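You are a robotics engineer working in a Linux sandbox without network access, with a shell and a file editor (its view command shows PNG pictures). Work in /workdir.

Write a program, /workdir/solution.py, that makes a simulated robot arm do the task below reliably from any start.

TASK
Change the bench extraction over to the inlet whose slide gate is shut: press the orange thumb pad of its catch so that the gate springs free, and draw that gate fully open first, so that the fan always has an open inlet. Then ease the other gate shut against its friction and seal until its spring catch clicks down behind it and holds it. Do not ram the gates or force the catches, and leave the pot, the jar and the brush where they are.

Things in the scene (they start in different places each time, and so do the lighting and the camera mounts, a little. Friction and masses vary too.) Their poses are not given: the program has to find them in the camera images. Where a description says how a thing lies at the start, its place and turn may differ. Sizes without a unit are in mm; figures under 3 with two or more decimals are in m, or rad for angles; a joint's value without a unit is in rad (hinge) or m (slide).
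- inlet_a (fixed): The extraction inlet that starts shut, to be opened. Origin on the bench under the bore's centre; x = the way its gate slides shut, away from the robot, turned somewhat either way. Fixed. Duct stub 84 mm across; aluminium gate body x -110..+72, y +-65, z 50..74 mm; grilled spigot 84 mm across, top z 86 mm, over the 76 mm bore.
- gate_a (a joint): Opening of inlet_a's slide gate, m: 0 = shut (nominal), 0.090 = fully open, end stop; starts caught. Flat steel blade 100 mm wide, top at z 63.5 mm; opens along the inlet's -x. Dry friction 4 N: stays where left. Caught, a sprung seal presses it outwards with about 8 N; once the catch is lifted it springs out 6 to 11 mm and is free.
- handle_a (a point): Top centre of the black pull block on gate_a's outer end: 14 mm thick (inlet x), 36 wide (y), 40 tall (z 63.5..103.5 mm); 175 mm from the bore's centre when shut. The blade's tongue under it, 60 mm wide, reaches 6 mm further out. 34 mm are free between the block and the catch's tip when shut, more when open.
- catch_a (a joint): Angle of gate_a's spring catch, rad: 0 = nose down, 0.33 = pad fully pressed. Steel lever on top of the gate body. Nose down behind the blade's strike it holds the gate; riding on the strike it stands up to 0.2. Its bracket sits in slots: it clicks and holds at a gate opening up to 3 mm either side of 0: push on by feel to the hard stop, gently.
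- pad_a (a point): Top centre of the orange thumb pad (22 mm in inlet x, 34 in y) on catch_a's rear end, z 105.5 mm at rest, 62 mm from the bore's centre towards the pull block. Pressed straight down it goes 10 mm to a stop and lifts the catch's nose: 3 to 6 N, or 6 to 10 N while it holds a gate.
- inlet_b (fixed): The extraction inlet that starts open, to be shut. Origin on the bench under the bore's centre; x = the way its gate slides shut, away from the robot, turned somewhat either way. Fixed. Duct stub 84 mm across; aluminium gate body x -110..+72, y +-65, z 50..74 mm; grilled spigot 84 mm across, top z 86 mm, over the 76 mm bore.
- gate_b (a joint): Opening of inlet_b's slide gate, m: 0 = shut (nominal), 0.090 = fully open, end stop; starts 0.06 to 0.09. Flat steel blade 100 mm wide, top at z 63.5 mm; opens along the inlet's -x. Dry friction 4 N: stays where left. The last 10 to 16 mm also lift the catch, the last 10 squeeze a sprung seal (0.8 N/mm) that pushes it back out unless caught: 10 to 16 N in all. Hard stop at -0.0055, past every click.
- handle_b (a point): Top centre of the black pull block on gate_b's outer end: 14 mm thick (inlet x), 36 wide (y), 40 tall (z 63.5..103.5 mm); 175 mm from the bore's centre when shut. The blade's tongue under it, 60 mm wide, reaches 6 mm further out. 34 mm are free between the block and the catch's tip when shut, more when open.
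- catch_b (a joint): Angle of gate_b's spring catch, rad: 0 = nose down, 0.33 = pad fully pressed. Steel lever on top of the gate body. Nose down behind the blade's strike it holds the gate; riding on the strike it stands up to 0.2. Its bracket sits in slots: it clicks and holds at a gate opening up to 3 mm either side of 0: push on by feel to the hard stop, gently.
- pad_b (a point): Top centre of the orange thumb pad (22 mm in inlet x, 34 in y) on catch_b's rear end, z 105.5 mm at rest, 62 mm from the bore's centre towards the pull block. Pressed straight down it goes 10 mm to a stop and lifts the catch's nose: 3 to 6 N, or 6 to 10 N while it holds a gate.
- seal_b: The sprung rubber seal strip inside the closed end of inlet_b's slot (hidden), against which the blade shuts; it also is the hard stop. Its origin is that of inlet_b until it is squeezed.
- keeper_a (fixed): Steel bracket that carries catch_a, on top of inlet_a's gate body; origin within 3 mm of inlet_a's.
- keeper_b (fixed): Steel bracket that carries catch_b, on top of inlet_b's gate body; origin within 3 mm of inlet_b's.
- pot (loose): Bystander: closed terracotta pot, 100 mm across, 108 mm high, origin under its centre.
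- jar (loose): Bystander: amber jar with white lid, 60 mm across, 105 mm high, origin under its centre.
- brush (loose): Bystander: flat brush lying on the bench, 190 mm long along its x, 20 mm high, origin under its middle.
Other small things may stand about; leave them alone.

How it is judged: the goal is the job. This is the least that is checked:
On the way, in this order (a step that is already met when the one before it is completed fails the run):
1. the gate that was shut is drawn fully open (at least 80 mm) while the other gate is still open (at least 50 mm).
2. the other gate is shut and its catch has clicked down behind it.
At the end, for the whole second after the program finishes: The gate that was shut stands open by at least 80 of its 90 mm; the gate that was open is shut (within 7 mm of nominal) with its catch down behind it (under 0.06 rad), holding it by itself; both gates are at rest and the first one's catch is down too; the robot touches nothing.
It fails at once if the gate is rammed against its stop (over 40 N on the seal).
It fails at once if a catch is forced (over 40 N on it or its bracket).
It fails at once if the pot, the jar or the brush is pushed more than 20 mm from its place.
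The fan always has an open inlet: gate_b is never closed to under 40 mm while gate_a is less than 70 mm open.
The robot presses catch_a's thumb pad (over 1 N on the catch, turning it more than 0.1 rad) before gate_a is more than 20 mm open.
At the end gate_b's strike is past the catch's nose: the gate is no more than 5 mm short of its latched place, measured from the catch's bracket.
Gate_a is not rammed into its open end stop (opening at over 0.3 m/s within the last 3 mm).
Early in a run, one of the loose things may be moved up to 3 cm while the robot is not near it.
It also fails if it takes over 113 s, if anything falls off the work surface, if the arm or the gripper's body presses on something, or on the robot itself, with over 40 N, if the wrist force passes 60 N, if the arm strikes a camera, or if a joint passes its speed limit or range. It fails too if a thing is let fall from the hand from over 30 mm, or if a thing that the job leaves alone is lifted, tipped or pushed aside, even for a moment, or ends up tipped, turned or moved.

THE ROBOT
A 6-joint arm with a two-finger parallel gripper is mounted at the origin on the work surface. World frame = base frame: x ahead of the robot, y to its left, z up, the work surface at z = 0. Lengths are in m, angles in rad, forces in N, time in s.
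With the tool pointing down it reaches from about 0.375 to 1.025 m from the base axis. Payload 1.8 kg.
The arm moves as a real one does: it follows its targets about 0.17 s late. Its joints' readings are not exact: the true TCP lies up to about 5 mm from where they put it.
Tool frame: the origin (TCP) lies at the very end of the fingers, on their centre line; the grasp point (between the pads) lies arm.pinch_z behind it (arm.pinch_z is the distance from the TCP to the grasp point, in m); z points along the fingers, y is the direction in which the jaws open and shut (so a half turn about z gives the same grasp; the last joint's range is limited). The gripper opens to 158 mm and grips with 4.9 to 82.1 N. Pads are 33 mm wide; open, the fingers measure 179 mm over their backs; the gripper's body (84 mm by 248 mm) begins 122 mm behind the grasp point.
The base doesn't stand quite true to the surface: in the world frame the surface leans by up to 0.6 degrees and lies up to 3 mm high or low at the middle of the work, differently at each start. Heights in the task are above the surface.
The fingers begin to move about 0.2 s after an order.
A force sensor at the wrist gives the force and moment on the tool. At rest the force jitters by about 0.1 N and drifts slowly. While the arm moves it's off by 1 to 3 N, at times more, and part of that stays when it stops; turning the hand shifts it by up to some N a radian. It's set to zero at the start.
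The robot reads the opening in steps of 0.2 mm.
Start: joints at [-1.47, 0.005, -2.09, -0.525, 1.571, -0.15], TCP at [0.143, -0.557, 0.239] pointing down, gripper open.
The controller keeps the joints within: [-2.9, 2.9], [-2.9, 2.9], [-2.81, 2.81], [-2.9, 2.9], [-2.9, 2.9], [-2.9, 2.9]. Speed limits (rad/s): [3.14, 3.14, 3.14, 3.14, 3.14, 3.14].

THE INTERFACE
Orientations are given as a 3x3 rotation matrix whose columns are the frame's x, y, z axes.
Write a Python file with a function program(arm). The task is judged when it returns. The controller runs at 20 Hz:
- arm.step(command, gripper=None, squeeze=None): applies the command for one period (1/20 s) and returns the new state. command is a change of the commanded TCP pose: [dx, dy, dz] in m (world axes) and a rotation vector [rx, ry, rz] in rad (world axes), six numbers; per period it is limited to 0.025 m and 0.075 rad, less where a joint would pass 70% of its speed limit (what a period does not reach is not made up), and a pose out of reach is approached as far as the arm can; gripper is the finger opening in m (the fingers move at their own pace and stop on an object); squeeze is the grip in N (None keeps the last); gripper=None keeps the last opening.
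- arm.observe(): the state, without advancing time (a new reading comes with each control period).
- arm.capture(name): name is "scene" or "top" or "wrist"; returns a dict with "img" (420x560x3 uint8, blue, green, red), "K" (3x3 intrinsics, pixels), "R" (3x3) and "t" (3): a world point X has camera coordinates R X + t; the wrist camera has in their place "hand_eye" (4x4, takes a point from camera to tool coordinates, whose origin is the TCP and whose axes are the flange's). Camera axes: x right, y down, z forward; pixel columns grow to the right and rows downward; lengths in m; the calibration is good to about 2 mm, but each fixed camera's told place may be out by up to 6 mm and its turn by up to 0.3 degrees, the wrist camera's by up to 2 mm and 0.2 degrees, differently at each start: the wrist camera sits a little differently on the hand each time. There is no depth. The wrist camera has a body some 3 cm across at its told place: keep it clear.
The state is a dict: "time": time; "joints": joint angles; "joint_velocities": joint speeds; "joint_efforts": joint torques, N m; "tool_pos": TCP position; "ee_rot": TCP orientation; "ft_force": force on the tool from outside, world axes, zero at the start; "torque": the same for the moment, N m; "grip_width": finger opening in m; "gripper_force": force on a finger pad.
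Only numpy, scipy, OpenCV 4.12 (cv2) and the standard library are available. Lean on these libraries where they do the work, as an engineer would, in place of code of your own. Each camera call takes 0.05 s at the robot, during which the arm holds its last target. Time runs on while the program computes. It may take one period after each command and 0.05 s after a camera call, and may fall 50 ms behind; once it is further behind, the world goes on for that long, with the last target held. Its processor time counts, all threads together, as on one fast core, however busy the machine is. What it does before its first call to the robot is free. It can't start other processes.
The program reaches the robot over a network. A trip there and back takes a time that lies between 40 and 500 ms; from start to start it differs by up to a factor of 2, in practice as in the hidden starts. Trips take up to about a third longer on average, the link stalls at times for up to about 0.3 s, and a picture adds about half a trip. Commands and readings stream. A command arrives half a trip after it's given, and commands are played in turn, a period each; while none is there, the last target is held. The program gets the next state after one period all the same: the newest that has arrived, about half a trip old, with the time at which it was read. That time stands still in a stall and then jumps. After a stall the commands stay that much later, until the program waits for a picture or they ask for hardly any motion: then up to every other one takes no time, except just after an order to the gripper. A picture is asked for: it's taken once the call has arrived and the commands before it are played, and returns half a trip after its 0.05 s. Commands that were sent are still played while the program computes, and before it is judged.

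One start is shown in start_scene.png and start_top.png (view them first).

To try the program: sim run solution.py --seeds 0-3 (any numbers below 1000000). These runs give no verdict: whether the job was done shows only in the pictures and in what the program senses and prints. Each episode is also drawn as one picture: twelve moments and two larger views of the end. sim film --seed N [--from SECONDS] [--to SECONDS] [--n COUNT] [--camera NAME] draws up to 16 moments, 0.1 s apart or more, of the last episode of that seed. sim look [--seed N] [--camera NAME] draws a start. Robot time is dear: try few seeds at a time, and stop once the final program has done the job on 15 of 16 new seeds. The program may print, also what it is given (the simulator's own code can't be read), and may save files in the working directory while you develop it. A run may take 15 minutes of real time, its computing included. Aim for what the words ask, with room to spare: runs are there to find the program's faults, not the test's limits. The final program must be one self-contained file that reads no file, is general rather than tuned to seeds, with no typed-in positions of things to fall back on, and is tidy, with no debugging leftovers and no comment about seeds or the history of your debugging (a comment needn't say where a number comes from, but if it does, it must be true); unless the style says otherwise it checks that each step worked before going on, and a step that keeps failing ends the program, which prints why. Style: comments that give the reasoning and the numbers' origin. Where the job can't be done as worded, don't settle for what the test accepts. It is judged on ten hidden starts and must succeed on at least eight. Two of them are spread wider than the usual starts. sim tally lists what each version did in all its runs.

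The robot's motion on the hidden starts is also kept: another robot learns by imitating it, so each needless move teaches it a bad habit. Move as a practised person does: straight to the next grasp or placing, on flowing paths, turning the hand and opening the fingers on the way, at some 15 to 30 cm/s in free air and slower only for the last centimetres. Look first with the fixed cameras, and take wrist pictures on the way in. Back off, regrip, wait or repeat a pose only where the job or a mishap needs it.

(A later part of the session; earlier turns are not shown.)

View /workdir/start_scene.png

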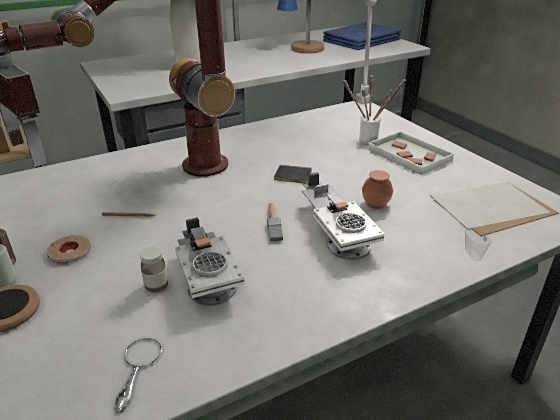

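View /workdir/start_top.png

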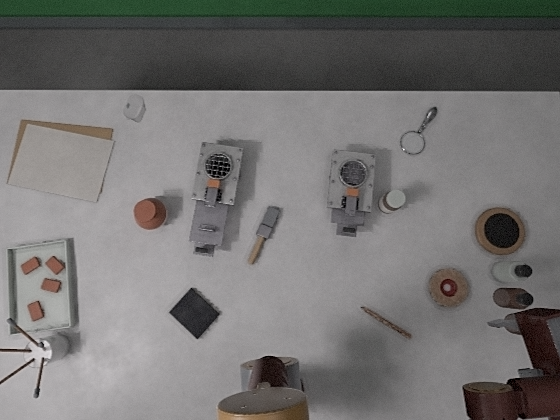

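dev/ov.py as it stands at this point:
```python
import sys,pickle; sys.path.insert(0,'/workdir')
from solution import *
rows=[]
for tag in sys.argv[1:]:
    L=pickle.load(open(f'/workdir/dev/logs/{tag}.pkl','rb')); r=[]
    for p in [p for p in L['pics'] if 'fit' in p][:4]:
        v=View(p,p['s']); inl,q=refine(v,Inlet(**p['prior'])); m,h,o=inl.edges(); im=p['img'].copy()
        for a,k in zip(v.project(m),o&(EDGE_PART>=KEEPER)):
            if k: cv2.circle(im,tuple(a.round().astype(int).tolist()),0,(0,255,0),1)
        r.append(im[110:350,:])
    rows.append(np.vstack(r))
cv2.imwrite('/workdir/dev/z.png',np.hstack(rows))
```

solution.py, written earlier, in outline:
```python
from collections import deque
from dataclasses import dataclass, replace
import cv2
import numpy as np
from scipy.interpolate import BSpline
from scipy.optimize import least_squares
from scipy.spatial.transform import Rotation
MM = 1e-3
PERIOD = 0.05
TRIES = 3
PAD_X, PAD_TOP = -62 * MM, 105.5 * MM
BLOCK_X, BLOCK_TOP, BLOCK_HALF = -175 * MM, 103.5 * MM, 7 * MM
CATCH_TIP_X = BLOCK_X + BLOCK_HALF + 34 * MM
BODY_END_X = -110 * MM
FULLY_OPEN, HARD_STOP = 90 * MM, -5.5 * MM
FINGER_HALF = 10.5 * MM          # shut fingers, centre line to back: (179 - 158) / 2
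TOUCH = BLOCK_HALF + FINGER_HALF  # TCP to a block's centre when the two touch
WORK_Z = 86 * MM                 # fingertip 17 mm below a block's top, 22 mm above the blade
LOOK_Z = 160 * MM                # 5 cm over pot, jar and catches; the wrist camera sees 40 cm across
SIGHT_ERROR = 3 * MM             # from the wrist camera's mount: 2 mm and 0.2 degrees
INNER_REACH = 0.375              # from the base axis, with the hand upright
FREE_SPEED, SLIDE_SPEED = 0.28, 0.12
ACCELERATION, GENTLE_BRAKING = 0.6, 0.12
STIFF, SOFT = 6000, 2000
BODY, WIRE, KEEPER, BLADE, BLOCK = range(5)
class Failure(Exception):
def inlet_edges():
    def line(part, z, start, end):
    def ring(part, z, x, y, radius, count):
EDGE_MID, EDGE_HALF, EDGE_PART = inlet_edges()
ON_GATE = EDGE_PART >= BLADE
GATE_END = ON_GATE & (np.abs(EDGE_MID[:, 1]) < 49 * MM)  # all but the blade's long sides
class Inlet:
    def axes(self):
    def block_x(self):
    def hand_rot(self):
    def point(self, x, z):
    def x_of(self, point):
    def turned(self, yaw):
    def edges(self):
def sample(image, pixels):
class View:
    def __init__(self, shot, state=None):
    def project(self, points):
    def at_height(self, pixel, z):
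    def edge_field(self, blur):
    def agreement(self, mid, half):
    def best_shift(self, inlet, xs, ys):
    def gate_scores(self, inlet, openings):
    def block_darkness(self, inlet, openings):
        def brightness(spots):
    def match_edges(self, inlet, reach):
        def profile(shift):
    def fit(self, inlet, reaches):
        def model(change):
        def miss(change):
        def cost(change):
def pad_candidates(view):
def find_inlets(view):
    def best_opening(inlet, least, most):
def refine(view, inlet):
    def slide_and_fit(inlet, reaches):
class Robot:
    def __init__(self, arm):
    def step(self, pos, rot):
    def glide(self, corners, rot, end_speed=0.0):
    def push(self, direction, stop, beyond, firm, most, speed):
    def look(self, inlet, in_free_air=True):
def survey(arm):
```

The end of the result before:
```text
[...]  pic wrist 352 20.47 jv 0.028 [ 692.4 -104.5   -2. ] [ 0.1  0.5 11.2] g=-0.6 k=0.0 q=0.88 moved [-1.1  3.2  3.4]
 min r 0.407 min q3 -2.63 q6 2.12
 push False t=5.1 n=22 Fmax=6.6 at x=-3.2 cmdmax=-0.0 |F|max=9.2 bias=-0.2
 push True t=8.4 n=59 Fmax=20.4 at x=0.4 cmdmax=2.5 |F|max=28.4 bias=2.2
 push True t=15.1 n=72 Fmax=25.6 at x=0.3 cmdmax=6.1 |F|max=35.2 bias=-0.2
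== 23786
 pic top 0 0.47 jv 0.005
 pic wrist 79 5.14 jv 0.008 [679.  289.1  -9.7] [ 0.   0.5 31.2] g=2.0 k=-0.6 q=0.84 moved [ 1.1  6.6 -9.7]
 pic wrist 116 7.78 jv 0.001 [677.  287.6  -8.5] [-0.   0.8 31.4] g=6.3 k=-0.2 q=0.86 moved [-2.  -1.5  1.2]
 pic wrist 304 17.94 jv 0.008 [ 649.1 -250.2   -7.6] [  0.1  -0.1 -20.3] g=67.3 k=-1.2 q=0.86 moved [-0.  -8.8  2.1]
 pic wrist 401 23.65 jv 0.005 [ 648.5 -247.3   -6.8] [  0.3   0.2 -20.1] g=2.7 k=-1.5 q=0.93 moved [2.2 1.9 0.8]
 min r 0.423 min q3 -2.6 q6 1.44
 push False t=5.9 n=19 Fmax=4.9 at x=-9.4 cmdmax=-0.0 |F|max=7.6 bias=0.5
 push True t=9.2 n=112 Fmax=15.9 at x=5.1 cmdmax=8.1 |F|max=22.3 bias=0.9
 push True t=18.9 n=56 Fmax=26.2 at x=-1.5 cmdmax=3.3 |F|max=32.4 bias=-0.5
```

```bash
cd /workdir; python3 dev/show.py 23786 -v | sed -n '10,105p' | cut -c1-110; python3 dev/show.py 48556 -v | grep -A110 'push True t=8' | cut -c1-110; python3 dev/ov.py 23786 48556 65965
```

View /workdir/dev/z.png

```text
  ('glide', 79, 93) 5.26
 push False t=5.9 n=19 Fmax=4.9 at x=-9.4 cmdmax=-0.0 |F|max=7.6 bias=0.5
    89 5.74 cmd  -32.9 meas  -83.0 F  -0.6 [-31.8 -32.6   0.3] [-0.6  0.1 -1.1] 
    91 5.84 cmd  -24.1 meas  -81.8 F  -0.1 [-31.1 -31.7   0.3] [-0.4  0.  -0.7] 
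    93 5.94 cmd  -19.5 meas  -77.3 F  -0.2 [-29.4 -29.1   0.3] [-0.5  0.4 -0.8] 
    95 6.08 cmd  -15.5 meas  -67.3 F   0.0 [-20.9 -21.5   0.2] [ 1.1  1.  -0.5] 
    97 6.13 cmd  -11.5 meas  -62.2 F  -1.7 [-18.8 -18.9   0.2] [-1.8 -0.3 -2.2] 
    99 6.23 cmd   -7.7 meas  -54.8 F   1.3 [-11.6 -12.    0.1] [-0.7  1.1  0.8] 
    101 6.34 cmd   -5.1 meas  -41.2 F  -1.3 [-5.4 -5.8  0.1] [-0.3  0.9 -1.8] 
    103 6.44 cmd   -3.2 meas  -29.2 F  -1.3 [-2.9 -2.2  0. ] [ 0.1 -0.1 -1.8] 
    105 6.54 cmd   -1.8 meas  -22.2 F  -1.2 [-1.4 -0.7  0. ] [-0.9  0.4 -1.8] 
    107 6.67 cmd   -0.9 meas  -18.4 F  -0.4 [ 1.5  0.6 -0. ] [-0.8  0.7 -0.9] 
    109 6.77 cmd   -0.3 meas  -15.9 F  -0.8 [ 2.8  1.  -0. ] [-0.7  0.1 -1.3] 
    111 6.87 cmd   -0.0 meas  -12.3 F  -0.1 [ 3.   1.1 -0. ] [-0.4  0.3 -0.6] 
    113 6.96 cmd   -0.0 meas  -10.5 F   4.5 [ 3.7  1.5 -0. ] [-0.4  0.7  4. ] *
    115 7.05 cmd   -0.0 meas   -8.7 F   4.3 [ 4.3  1.8 -0. ] [2.9 1.9 3.7] *
    117 7.97 cmd   -2.9 meas   -3.6 F   4.6 [ 4.  2. -0.] [4.4 2.7 4. ] *
    119 8.05 cmd  -11.7 meas   -3.6 F   4.7 [ 4.  2. -0.] [4.4 2.7 4.1] *
    121 8.19 cmd  -24.8 meas   -3.6 F   4.6 [ 4.  2. -0.] [4.4 2.7 4. ] *
    123 8.29 cmd  -35.1 meas   -3.6 F   4.7 [ 4.  2. -0.] [4.4 2.7 4.1] *
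    125 8.35 cmd  -41.7 meas   -3.6 F   4.7 [ 4.  2. -0.] [4.4 2.7 4.1] *
    127 8.45 cmd  -44.0 meas   -3.6 F   4.7 [ 4.  2. -0.] [4.3 2.7 4.1] *
    129 8.53 cmd  -42.1 meas   -3.6 F   4.7 [ 4.  2. -0.] [4.4 2.8 4.1] *
    131 8.62 cmd  -36.6 meas   -5.0 F   3.0 [ 3.4  1.6 -0. ] [5.2 3.1 2.4] *
  ('look', 112, 116) 6.91
  ('glide', 116, 142) 7.92
 push True t=9.2 n=112 Fmax=15.9 at x=5.1 cmdmax=8.1 |F|max=22.3 bias=0.9
    138 9.02 cmd  -91.2 meas -160.6 F   2.8 [-1.9  3.9 50.7] [1.4 1.4 0.2] 
    140 9.13 cmd  -87.4 meas -134.6 F   0.3 [-2.4  4.8 50.9] [-0.9  0.4 -1.1] 
    142 9.23 cmd  -81.6 meas -116.2 F  -0.6 [-2.4  4.8 48.3] [-1.6 -0.2 -0.9] 
    144 9.33 cmd  -70.6 meas -103.6 F   0.4 [-2.5  4.8 42.8] [-1.1  0.8 -1.4] 
    146 9.42 cmd  -58.6 meas  -97.4 F  -0.3 [-2.3  4.5 36.5] [-1.9  0.9 -1.5] 
    148 9.52 cmd  -47.0 meas  -96.6 F   1.7 [-1.8  3.4 28.7] [-0.   1.6  0.5] 
    150 9.63 cmd  -36.6 meas  -91.9 F   0.7 [-2.   3.5 13.3] [-0.7  0.9 -2.2] 
    152 9.65 cmd  -27.4 meas  -91.2 F   0.3 [-2.   3.5 11.5] [-1.3  1.  -2.2] 
    154 9.65 cmd  -19.6 meas  -91.2 F   0.3 [-2.   3.5 11.5] [-1.3  1.  -2.2] 
    156 9.87 cmd  -13.5 meas  -80.0 F   1.6 [-1.1  1.9  0.6] [-0.1  1.6 -1. ] 
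    158 9.92 cmd   -9.3 meas  -73.8 F   1.5 [-1.   1.7 -1.4] [0.4 0.6 1. ] 
    160 10.02 cmd   -6.5 meas  -63.8 F   5.0 [-1.   1.7 -1. ] [ 2.7  3.4 -4.4] 
    162 10.21 cmd   -4.7 meas  -52.4 F   6.4 [-0.9  1.5 -0.2] [ 3.8  4.4 -5. ] 
    164 10.31 cmd   -3.1 meas  -44.5 F   5.1 [-0.8  1.3  0.2] [ 2.7  3.8 -5. ] 
    166 10.37 cmd   -2.2 meas  -39.0 F   5.4 [-0.8  1.3  0.2] [ 3.1  3.6 -4.9] 
    168 10.47 cmd   -1.3 meas  -30.0 F   5.0 [-0.8  1.3  0.2] [ 2.4  3.9 -4.9] 
    170 10.56 cmd   -1.0 meas  -22.6 F   5.0 [-0.8  1.3  0.1] [ 2.2  4.2 -4.4] 
    172 10.70 cmd   -0.8 meas  -14.0 F   4.1 [-0.7  1.2  0.2] [ 1.   4.6 -3.8] 
    174 10.80 cmd   -0.6 meas  -10.1 F   4.7 [-0.6  1.   0.3] [ 1.5  5.  -2.9] 
    176 10.86 cmd   -0.4 meas   -8.4 F   4.5 [-0.5  0.9  0.4] [ 1.3  4.8 -2.8] 
    178 10.96 cmd   -0.1 meas   -6.3 F   4.5 [-0.5  0.8  0.4] [ 1.1  5.1 -2.8] 
    180 11.11 cmd   -0.0 meas   -4.0 F   4.8 [-0.5  0.8  0.4] [ 1.5  5.1 -2.7] 
    182 11.20 cmd    0.0 meas   -2.9 F   4.3 [-0.5  0.8  0.4] [ 1.   5.  -2.8] 
    184 11.28 cmd    0.1 meas   -2.4 F   4.5 [-0.5  0.8  0.4] [ 1.1  5.  -2.8] 
    186 11.36 cmd    0.5 meas   -2.0 F   4.5 [-0.5  0.8  0.4] [ 1.2  5.  -2.8] 
    188 11.50 cmd    0.9 meas   -1.4 F   4.6 [-0.5  0.8  0.4] [ 1.3  5.  -3.1] 
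    190 11.63 cmd    1.2 meas   -1.1 F   4.2 [-0.5  0.8  0.4] [ 1.   4.8 -2.9] 
    192 11.73 cmd    1.5 meas   -0.9 F   4.4 [-0.5  0.8  0.4] [ 1.1  4.9 -2.8] 
    194 11.81 cmd    1.7 meas   -0.9 F   4.5 [-0.5  0.8  0.4] [ 1.3  4.9 -2.8] 
    196 11.91 cmd    2.0 meas   -0.7 F   4.2 [-0.5  0.8  0.4] [ 1.   4.7 -2.9] 
    198 12.04 cmd    2.2 meas   -0.3 F   4.3 [-0.5  0.8  0.4] [ 1.   4.9 -2.7] 
    200 12.12 cmd    2.4 meas   -0.0 F   4.3 [-0.5  0.8  0.4] [ 1.   4.9 -2.9] 
    202 12.22 cmd    2.5 meas    0.3 F   4.1 [-0.5  0.8  0.4] [ 0.9  4.7 -2.8] 
    204 12.32 cmd    2.7 meas    0.6 F   4.1 [-0.5  0.8  0.4] [ 0.8  4.8 -3. ] 
    206 12.43 cmd    3.0 meas    0.9 F   4.2 [-0.5  0.8  0.4] [ 0.9  4.9 -2.8] 
    208 12.53 cmd    3.3 meas    1.1 F   4.1 [-0.5  0.8  0.4] [ 0.8  4.8 -2.7] 
    210 12.58 cmd    3.5 meas    1.3 F   4.1 [-0.5  0.8  0.4] [ 0.9  4.8 -2.9] 
    212 12.68 cmd    3.8 meas    1.4 F   4.0 [-0.5  0.8  0.4] [ 0.8  4.7 -2.8] 
    214 12.83 cmd    4.1 meas    1.7 F   4.1 [-0.5  0.8  0.4] [ 0.9  4.7 -2.7] 
    216 12.85 cmd    4.4 meas    1.7 F   4.2 [-0.5  0.8  0.4] [ 0.9  4.8 -2.9] 
    218 12.92 cmd    4.6 meas    1.9 F   4.0 [-0.5  0.8  0.4] [ 0.7  4.7 -2.7] 
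    220 13.04 cmd    4.8 meas    2.2 F   4.3 [-0.5  0.8  0.4] [ 1.   5.  -2.9] 
    222 13.24 cmd    5.0 meas    2.7 F   4.2 [-0.5  0.8  0.4] [ 0.9  4.8 -2.8] 
    224 13.32 cmd    5.2 meas    2.9 F   4.0 [-0.5  0.8  0.4] [ 0.7  4.8 -2.6] 
    226 13.39 cmd    5.5 meas    3.1 F   4.1 [-0.5  0.8  0.4] [ 0.9  4.7 -2.6] 
    228 13.53 cmd    5.7 meas    3.4 F   4.2 [-0.5  0.8  0.4] [ 0.9  4.9 -2.7] 
    230 13.63 cmd    6.0 meas    3.6 F   4.3 [-0.5  0.8  0.4] [ 1.1  4.8 -2.6] 
    232 13.68 cmd    6.2 meas    3.8 F   4.2 [-0.5  0.8  0.4] [ 1.   4.8 -2.3] 
    234 13.68 cmd    6.5 meas    3.8 F   4.1 [-0.5  0.8  0.4] [ 0.8  4.8 -2.5] 
    236 13.94 cmd    6.7 meas    4.4 F   4.0 [-0.5  0.8  0.4] [ 0.7  4.8 -2.6] 
    238 14.03 cmd    7.0 meas    4.6 F   4.2 [-0.5  0.8  0.4] [ 0.9  4.9 -2.6] 
    240 14.10 cmd    7.2 meas    4.8 F   4.3 [-0.5  0.8  0.4] [ 0.9  5.  -2.7] 
    242 14.18 cmd    7.5 meas    4.9 F   4.3 [-0.5  0.8  0.4] [ 1.   5.  -2.6] 
    244 14.32 cmd    7.7 meas    5.1 F   5.0 [-0.5  0.8  0.4] [ 1.7  5.1 -3.9] 
    246 14.42 cmd    7.9 meas    5.1 F   7.3 [-0.5  0.9  0.4] [ 3.9  6.  -6.8] 
    248 14.45 cmd    7.9 meas    5.1 F   8.2 [-0.5  0.9  0.5] [ 4.7  6.3 -8. ] 
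    250 14.55 cmd    8.0 meas    5.1 F  10.5 [-0.5  0.9  0.5] [  6.9   6.9 -10.6] 
    252 14.70 cmd    8.1 meas    5.1 F  10.8 [-0.5  0.8  0.7] [ 7.2  7.  -9.9] 
    254 14.74 cmd    7.3 meas    5.1 F  11.5 [-0.5  0.8  0.8] [  7.9   7.3 -11. ] *
    256 14.84 cmd    1.3 meas    5.1 F  13.7 [-0.5  0.8  0.8] [ 10.1   7.8 -13.8] *
    258 15.04 cmd   -7.5 meas    5.1 F  13.9 [-0.5  0.8  0.9] [ 10.1   8.3 -12.9] *
    260 15.11 cmd  -10.0 meas    5.1 F  13.9 [-0.5  0.8  1.1] [ 10.2   8.1 -12.9] *
    262 15.24 cmd  -10.0 meas    5.1 F  15.0 [-0.5  0.8  1.1] [ 11.3   8.3 -14.3] *
    264 15.34 cmd  -10.0 meas    5.1 F  15.1 [-0.5  0.8  1.1] [ 11.5   8.3 -14.7] *
    266 15.35 cmd  -10.0 meas    5.1 F  15.1 [-0.5  0.8  1.1] [ 11.5   8.3 -14.7] *
    268 15.45 cmd   -9.3 meas    5.1 F  13.3 [-0.5  0.8  1.1] [  9.6   8.1 -13.5] *
    270 15.62 cmd   -3.7 meas   -2.6 F   1.2 [ 2.5 -4.1  3.4] [-0.3  1.1 -1.3] *
    272 15.68 cmd    7.0 meas   -5.9 F   1.1 [ 2.7 -4.3  4.6] [ 0.4 -0.3 -1.4] *
    274 15.78 cmd   22.3 meas   -7.1 F   1.7 [ 1.4 -2.1  5.9] [-0.1  1.8 -2.8] *
 push True t=8.7 n=64 Fmax=27.4 at x=1.4 cmdmax=3.8 |F|max=40.1 bias=-1.0
    128 8.49 cmd  -90.8 meas -171.6 F   0.9 [ 0.3 -0.4 44.5] [ 1.9  0.2 -0.3] 
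    130 8.59 cmd  -87.0 meas -154.3 F  -0.5 [ 0.4 -0.1 49.6] [ 0.5 -0.3  0.1] 
    132 8.68 cmd  -81.2 meas -134.8 F  -0.2 [ 0.4  0.1 50.5] [0.8 0.6 0.9] 
    134 8.78 cmd  -70.2 meas -115.1 F  -2.0 [ 0.3  0.2 46.5] [-1.  -0.4 -1.1] 
    136 8.88 cmd  -58.2 meas -101.8 F  -1.6 [ 0.3  0.3 41.1] [-0.7  0.8 -0.1] 
    138 8.95 cmd  -46.6 meas  -96.1 F  -0.5 [ 0.2  0.2 35.8] [ 0.4  0.  -0.9] 
    140 9.12 cmd  -36.3 meas  -92.1 F  -0.4 [ 0.1  0.2 18.3] [0.5 0.8 0.1] 
    142 9.26 cmd  -27.2 meas  -86.7 F  -0.3 [0.  0.  4.7] [ 0.6  0.2 -1.3] 
    144 9.35 cmd  -19.3 meas  -83.2 F  -0.6 [ 0.  -0.   1.8] [ 0.4  0.1 -0.2] 
    146 9.45 cmd  -13.3 meas  -75.5 F   2.7 [-0.   0.2 -0.4] [ 3.7  0.6 -1.3] 
    148 9.54 cmd   -9.3 meas  -66.1 F   4.8 [-0.   0.2 -0.3] [ 5.7  1.1 -3.5] 
    150 9.62 cmd   -6.5 meas  -57.1 F   4.0 [-0.   0.2 -0.3] [ 5.   0.3 -2.5] 
    152 9.70 cmd   -4.6 meas  -47.4 F   4.3 [-0.   0.2 -0.3] [ 5.2  0.8 -4.6] 
    154 9.85 cmd   -3.0 meas  -32.1 F   4.1 [-0.   0.1 -0.2] [ 5.  -0.2 -4.4] 
    156 9.91 cmd   -2.2 meas  -27.2 F   4.2 [-0.   0.2 -0. ] [ 5.2  0.3 -4.3] 
    158 10.00 cmd   -1.4 meas  -20.5 F   3.3 [-0.   0.2  0.2] [ 4.3  0.1 -3.9] 
    160 10.11 cmd   -0.6 meas  -14.3 F   3.0 [-0.   0.2  0.4] [ 4.  -0.2 -4.2] 
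    162 10.25 cmd   -0.1 meas   -9.2 F   3.0 [-0.   0.2  0.5] [ 3.9  0.1 -3.5] 
    164 10.37 cmd   -0.0 meas   -6.6 F   3.2 [-0.   0.2  0.6] [ 4.2 -0.1 -3.8] 
    166 10.47 cmd   -0.0 meas   -4.9 F   2.9 [-0.   0.2  0.6] [ 3.9 -0.1 -4. ] 
    168 10.56 cmd    0.2 meas   -3.9 F   2.9 [-0.   0.2  0.6] [ 3.9 -0.5 -4. ] 
    170 10.64 cmd    0.4 meas   -3.3 F   2.8 [-0.   0.2  0.7] [ 3.8 -0.3 -3.5] 
    172 10.68 cmd    0.6 meas   -3.1 F   2.8 [-0.   0.2  0.8] [ 3.7 -0.1 -3.5] 
    174 10.78 cmd    0.9 meas   -2.3 F   2.7 [-0.   0.2  0.8] [ 3.7 -0.1 -2.8] 
    176 10.96 cmd    1.4 meas   -1.4 F   2.9 [-0.   0.2  0.8] [ 3.9 -0.4 -1.3] 
    178 11.06 cmd    1.8 meas   -1.2 F   2.9 [-0.   0.2  0.8] [ 3.9 -0.4 -0.6] 
    180 11.13 cmd    2.2 meas   -1.0 F   2.8 [-0.   0.2  0.7] [ 3.8 -0.5 -0. ] 
    182 11.25 cmd    2.5 meas   -0.7 F   2.6 [-0.   0.2  0.7] [ 3.6 -0.5  0.8] 
    184 11.35 cmd    2.7 meas   -0.4 F   2.9 [-0.   0.2  0.7] [ 4.  -0.6  2. ] 
    186 11.43 cmd    2.9 meas   -0.1 F   3.0 [-0.   0.2  0.7] [ 4.  -0.7  2.6] 
    188 11.51 cmd    3.2 meas    0.3 F   3.2 [-0.   0.2  0.6] [ 4.2 -0.7  2.7] 
    190 11.61 cmd    3.4 meas    1.1 F   2.8 [-0.   0.4  0.4] [ 3.8 -0.3  2.6] 
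    192 11.73 cmd    3.7 meas    1.3 F   8.2 [-0.   0.4  0.4] [ 9.2  0.  -4. ] 
    194 11.81 cmd    3.8 meas    1.3 F  10.7 [-0.   0.4  0.4] [11.7  0.3 -7.2] 
    196 11.91 cmd    3.0 meas    1.4 F  14.0 [-0.   0.4  0.4] [ 14.9   0.9 -11.3] *
    198 12.05 cmd   -2.8 meas    1.4 F  18.2 [-0.   0.4  0.5] [ 19.    1.4 -17. ] *
    200 12.16 cmd   -9.3 meas    1.4 F  21.7 [-0.   0.4  0.5] [ 22.4   1.6 -21.4] *
    202 12.26 cmd  -10.0 meas    1.4 F  25.1 [-0.   0.4  0.6] [ 25.8   2.2 -25.9] *
    204 12.36 cmd  -10.0 meas    1.4 F  26.7 [-0.   0.4  0.6] [ 27.4   2.3 -27.7] *
    206 12.38 cmd  -10.0 meas    1.4 F  26.8 [-0.   0.4  0.6] [ 27.5   2.3 -28.2] *
    208 12.48 cmd  -10.0 meas    1.4 F  27.4 [-0.   0.4  0.6] [ 28.1   2.4 -28.5] *
    210 12.65 cmd   -9.9 meas    1.3 F   1.1 [-0.   0.5  0.1] [ 2.1 -1.   2.2] *
    212 12.73 cmd   -9.6 meas    1.2 F  -1.3 [-0.1  1.1 -1.5] [-0.4  0.  -2. ] *
    214 12.87 cmd   -9.1 meas   -4.2 F   0.5 [-0.   1.1  2.9] [ 1.4 -0.  -1.5] *
    216 12.97 cmd   -8.5 meas   -4.7 F  -0.6 [ 0.   1.4 10.5] [ 0.3  1.  -1.6] *
  ('glide', 196, 242) 11.91
  ('look', 242, 246) 14.17
  ('glide', 246, 262) 15.26
 push True t=16.1 n=98 Fmax=22.4 at x=1.0 cmdmax=8.0 |F|max=33.8 bias=-0.7
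    258 15.76 cmd  -83.1 meas  -85.3 F  -0.9 [-0.6  4.6 97. ] [-0.   0.9 -0.3] 
    260 15.86 cmd  -79.2 meas  -83.3 F  -1.6 [ 0.2  1.6 95.5] [0.9 0.2 1.2] 
    262 16.07 cmd  -73.3 meas  -83.7 F  -0.9 [ 0.2  1.5 83.6] [-0.   0.9  2. ] 
    264 16.17 cmd  -62.3 meas  -83.2 F  -0.6 [ 0.6 -0.3 70.4] [-0.3  0.6  1. ] 
    266 16.23 cmd  -50.4 meas  -83.1 F  -0.2 [ 0.8 -1.3 57.6] [-0.2 -1.3  0.2] 
    268 16.35 cmd  -39.5 meas  -83.6 F  -0.7 [ 0.7 -1.8 33.6] [ 0.  -0.2 -0.7] 
    270 16.45 cmd  -29.9 meas  -83.6 F  -0.4 [ 0.7 -2.2 17. ] [-0.5  0.2 -1.7] 
    272 16.56 cmd  -21.4 meas  -82.5 F  -0.2 [ 1.  -3.5  5.8] [-0.4 -0.7 -1.8] 
    274 16.67 cmd  -14.4 meas  -78.3 F   0.1 [ 0.5 -1.9  0.5] [-0.9  0.  -0.3] 
    276 16.76 cmd   -9.5 meas  -72.0 F   5.8 [ 0.  -0.2 -1.7] [-7.2  1.8  2.4] 
    278 16.83 cmd   -6.1 meas  -63.7 F   3.0 [ 0.1 -0.3 -1.7] [-4.1  1.  -1.2] 
    280 16.93 cmd   -3.4 meas  -52.2 F   4.0 [ 0.1 -0.3 -1.7] [-5.4  1.9 -1.7] 
    282 17.03 cmd   -1.5 meas  -41.3 F   3.9 [ 0.1 -0.3 -1.7] [-5.6  2.7 -2.2] 
    284 17.07 cmd   -0.1 meas  -37.9 F   3.8 [ 0.1 -0.4 -1.6] [-5.4  2.7 -3. ] 
    286 17.17 cmd    0.6 meas  -28.7 F   3.5 [ 0.1 -0.4 -1.6] [-5.2  2.9 -2.8] 
    288 17.34 cmd    0.7 meas  -17.0 F   8.2 [ 0.1 -0.4 -1.7] [-10.2   3.6   3.3] 
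    290 17.41 cmd    0.7 meas  -14.2 F  10.7 [ 0.1 -0.5 -1.8] [-13.    4.8   7.3] 
    292 17.57 cmd    0.7 meas   -8.6 F   9.3 [ 0.1 -0.5 -1.8] [-11.2   2.9   4. ] 
    294 17.63 cmd    0.7 meas   -6.4 F   6.6 [ 0.1 -0.4 -1.8] [-8.5  3.7  2.9] 
    296 17.67 cmd    0.8 meas   -6.2 F   9.6 [ 0.1 -0.5 -1.8] [-11.8   3.9   5.5] 
    298 17.77 cmd    1.5 meas   -4.7 F  11.1 [ 0.1 -0.5 -1.8] [-13.3   4.1   7. ] 
    300 17.96 cmd    2.0 meas   -3.5 F  12.0 [ 0.1 -0.5 -1.9] [-14.1   4.    8.4] 
    302 18.06 cmd    2.5 meas   -3.4 F  11.9 [ 0.1 -0.5 -1.9] [-14.1   4.1   8.2] 
    304 18.13 cmd    2.9 meas   -3.4 F  12.0 [ 0.1 -0.5 -1.9] [-14.2   4.1   8.2] 
    306 18.23 cmd    3.2 meas   -3.3 F  11.9 [ 0.1 -0.5 -1.9] [-14.1   4.1   8.3] 
    308 18.33 cmd    3.4 meas   -3.2 F  12.3 [ 0.1 -0.5 -1.9] [-14.5   4.1   8.4] 
    310 18.45 cmd    3.4 meas   -2.7 F  12.4 [ 0.1 -0.5 -1.9] [-14.7   4.4   8.8] 
    312 18.56 cmd    3.5 meas   -2.3 F  12.9 [ 0.1 -0.5 -1.9] [-15.3   4.4   9.3] 
    314 18.66 cmd    3.5 meas   -1.9 F  13.2 [ 0.1 -0.5 -1.9] [-15.7   4.9  10. ] 
    316 18.77 cmd    3.8 meas   -1.5 F  13.6 [ 0.1 -0.5 -1.9] [-16.1   4.9  10.5] 
    318 18.80 cmd    4.0 meas   -1.3 F  13.7 [ 0.1 -0.5 -1.9] [-16.1   4.8  10.5] 
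    320 18.90 cmd    4.3 meas   -1.1 F  13.8 [ 0.1 -0.5 -1.9] [-16.4   5.   10.6] 
    322 19.05 cmd    4.7 meas   -1.0 F  14.1 [ 0.1 -0.5 -1.9] [-16.6   5.   10.7] 
    324 19.09 cmd    5.0 meas   -1.0 F  14.1 [ 0.1 -0.5 -1.9] [-16.7   5.   10.7] 
    326 19.18 cmd    5.3 meas   -0.9 F  14.0 [ 0.1 -0.5 -1.9] [-16.6   5.   10.9] 
    328 19.29 cmd    5.5 meas   -0.7 F  14.0 [ 0.1 -0.5 -1.9] [-16.5   5.3  11.1] 
    330 19.44 cmd    5.6 meas   -0.5 F  14.5 [ 0.1 -0.5 -1.9] [-17.1   5.3  11.1] 
    332 19.56 cmd    5.7 meas   -0.2 F  14.8 [ 0.1 -0.5 -1.9] [-17.3   5.1  11.8] 
    334 19.66 cmd    5.9 meas    0.2 F  15.1 [ 0.1 -0.5 -1.9] [-17.7   5.2  11.8] 
    336 19.71 cmd    6.1 meas    0.3 F  15.2 [ 0.1 -0.5 -1.9] [-17.9   5.4  12.1] 
    338 19.81 cmd    6.3 meas    0.5 F  15.2 [ 0.1 -0.5 -1.9] [-17.8   5.4  12.4] 
    340 19.94 cmd    6.5 meas    0.8 F  15.5 [ 0.1 -0.5 -1.9] [-18.1   5.2  12.7] 
    342 20.07 cmd    6.8 meas    0.9 F  15.5 [ 0.1 -0.5 -1.9] [-18.2   5.4  13. ] 
    344 20.17 cmd    7.1 meas    1.0 F  14.9 [ 0.2 -0.6 -2. ] [-17.3   4.8  11.6] 
    346 20.26 cmd    7.3 meas    1.0 F  15.6 [ 0.2 -0.7 -2. ] [-18.2   5.1  12.6] 
    348 20.26 cmd    7.5 meas    1.0 F  15.6 [ 0.2 -0.7 -2. ] [-18.2   5.1  12.6] 
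    350 20.36 cmd    7.6 meas    1.0 F  16.7 [ 0.2 -0.7 -2. ] [-19.5   5.8  14. ] 
    352 20.50 cmd    7.7 meas    1.0 F  17.3 [ 0.2 -0.7 -2.1] [-20.    5.3  13.6] 
    354 20.67 cmd    7.8 meas    1.0 F  18.4 [ 0.2 -0.9 -2.2] [-21.3   5.9  15.1] 
    356 20.73 cmd    7.9 meas    1.0 F  18.9 [ 0.2 -0.9 -2.2] [-21.9   6.2  16. ] 
    358 20.82 cmd    8.0 meas    1.0 F  20.3 [ 0.2 -0.9 -2.2] [-23.4   6.7  17.7] 
    360 20.97 cmd    7.3 meas    1.0 F  21.5 [ 0.2 -0.9 -2.2] [-24.8   7.3  19.4] *
    362 21.07 cmd    1.4 meas    1.0 F  22.1 [ 0.2 -0.9 -2.3] [-25.5   7.5  20.3] *
    364 21.15 cmd   -9.3 meas    1.0 F  21.0 [ 0.2 -1.  -2.3] [-24.    6.2  17.5] *
    366 21.25 cmd  -16.2 meas    1.0 F  20.0 [ 0.3 -1.1 -2.4] [-22.9   5.8  16.2] *
    368 21.35 cmd  -17.0 meas    1.0 F  21.0 [ 0.3 -1.1 -2.5] [-24.1   6.5  17.9] *
    370 21.46 cmd  -17.0 meas    1.0 F  20.8 [ 0.3 -1.1 -2.5] [-23.9   6.4  17.5] *
    372 21.56 cmd  -17.0 meas    1.0 F  12.5 [ 0.3 -1.  -2.4] [-14.3   2.4   8.1] *
    374 21.64 cmd  -17.0 meas   -2.8 F   2.6 [ 0.2 -0.9 -2.2] [-3.  -1.6 -2.5] *
    376 21.75 cmd  -17.0 meas   -7.9 F  -1.0 [-0.1  0.3 -0. ] [-0.1  1.3 -0.8] *
    378 21.85 cmd  -17.0 meas  -11.8 F   0.6 [ 0.3 -1.   3.2] [-1.4  0.  -1.4] *
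```

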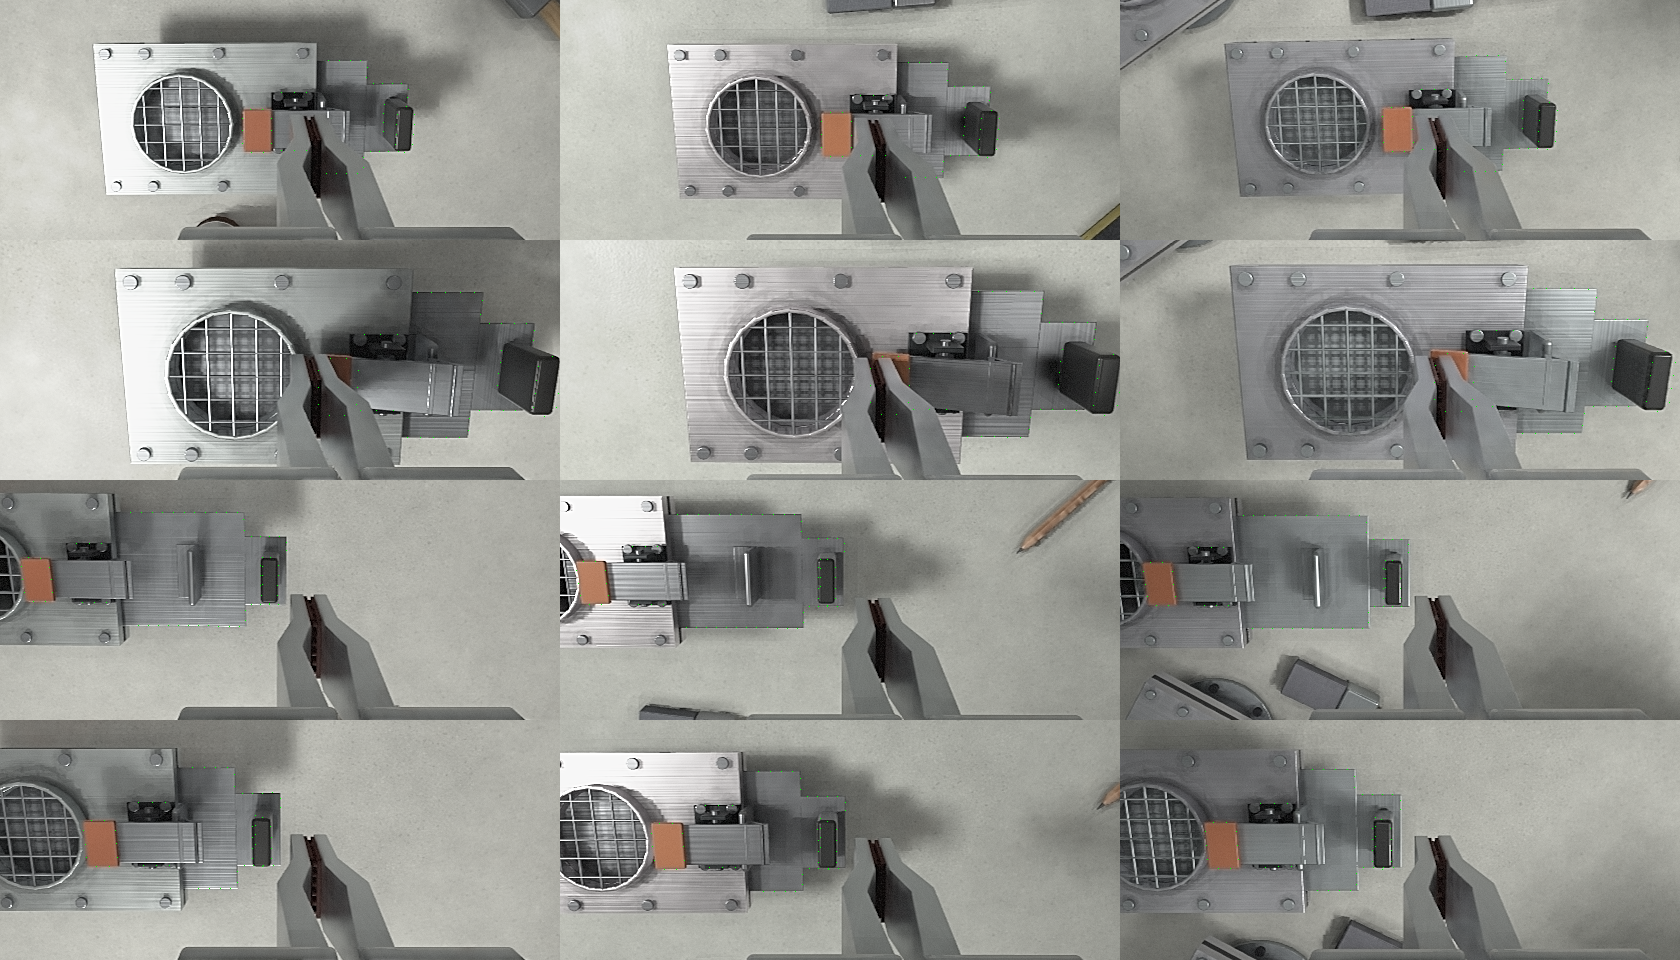

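```bash
cd /workdir; cat > dev/t11.py <<'E'
import sys,pickle,glob; sys.path.insert(0,'/workdir')
from solution import *
np.set_printoptions(precision=1, suppress=True, linewidth=200,floatmode='fixed')
for f in sorted(glob.glob('/workdir/dev/logs/*.pkl')):
    L=pickle.load(open(f,'rb')); P_=[p for p in L['pics'] if 'fit' in p]; fy=[]
    for p in P_:
        v=View(p,p['s']); o=[]
        for zs in (np.arange(-6,-16,-1),np.arange(-20,-34,-1)):
            ys=np.arange(-8,8.1,.25)*MM; P=np.array([[[.0155,y,z] for y in ys] for z in zs*MM])@p['s']['ee_rot'].T+p['s']['tool_pos']
            prof=sample(v.log[...,1].copy(),v.project(P)).mean(0); w=np.maximum((prof.max()+prof.min())/2-prof,0); o.append(w@ys/w.sum()*1e3)
        fy.append(o)
    S=L['steps']; st=[]
    for e in L['ev']:
        if e[0]=='push' and e[3][2]>-.9:
            _,a,b,d,stop,r=e; st.append(S[b-1][2]['tool_pos'])
    I=[Inlet(**p['fit']) for p in P_]
    print(f[-10:],P_[0]['hand_eye'][:3,3]*1e3,'fy',np.mean(fy,0),np.std(fy,0),'A late',np.array([-(i.x_of(st[0])+.2475)*1e3 for i in I[:2]]),'B late',np.array([(i.x_of(st[1])+.187)*1e3 for i in I[2:]]),'yaw',np.degrees([I[0].turn[2],I[2].turn[2]]))
E
python3 dev/t11.py
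```

```text
/18708.pkl [  73.3  -20.1 -226.7] fy [-0.0  0.1] [0.1 0.1] A late [1.0 0.2] B late [-0.5 -0.4] yaw [ 15.3 -21.9]
/23786.pkl [  73.3  -20.1 -226.7] fy [-2.6 -2.6] [0.1 0.0] A late [5.1 3.0] B late [-4.5 -3.5] yaw [ 31.2 -20.3]
/24353.pkl [  73.3  -20.1 -226.7] fy [2.0 1.7] [0.1 0.1] A late [ 0.5 -0.8] B late [0.4 2.0] yaw [-33.3  -8.3]
/39338.pkl [  73.3  -20.1 -226.7] fy [-0.7 -0.9] [0.1 0.2] A late [ 2.0 -0.0] B late [-2.9 -1.7] yaw [ 16.7 -34.3]
/46990.pkl [  73.3  -20.1 -226.7] fy [1.1 1.0] [0.1 0.0] A late [ 0.7 -1.0] B late [0.6 1.7] yaw [ 10.9 -10.9]
/48556.pkl [  73.3  -20.1 -226.7] fy [-0.9 -1.1] [0.1 0.1] A late [1.4 0.5] B late [ 0.4 -0.4] yaw [ 3.0 15.0]
s/6324.pkl [  73.3  -20.1 -226.7] fy [-1.7 -0.6] [0.6 0.0] A late [ 0.6 -0.6] B late [0.9 1.1] yaw [-15.5  20.2]
/65965.pkl [  73.3  -20.1 -226.7] fy [-0.1 -0.2] [0.2 0.1] A late [ 0.4 -0.2] B late [0.5 0.4] yaw [-20.8  11.1]
/68996.pkl [  73.3  -20.1 -226.7] fy [-0.0 -0.1] [0.0 0.0] A late [1.3 0.0] B late [ 0.3 -0.1] yaw [-1.6  7.6]
```

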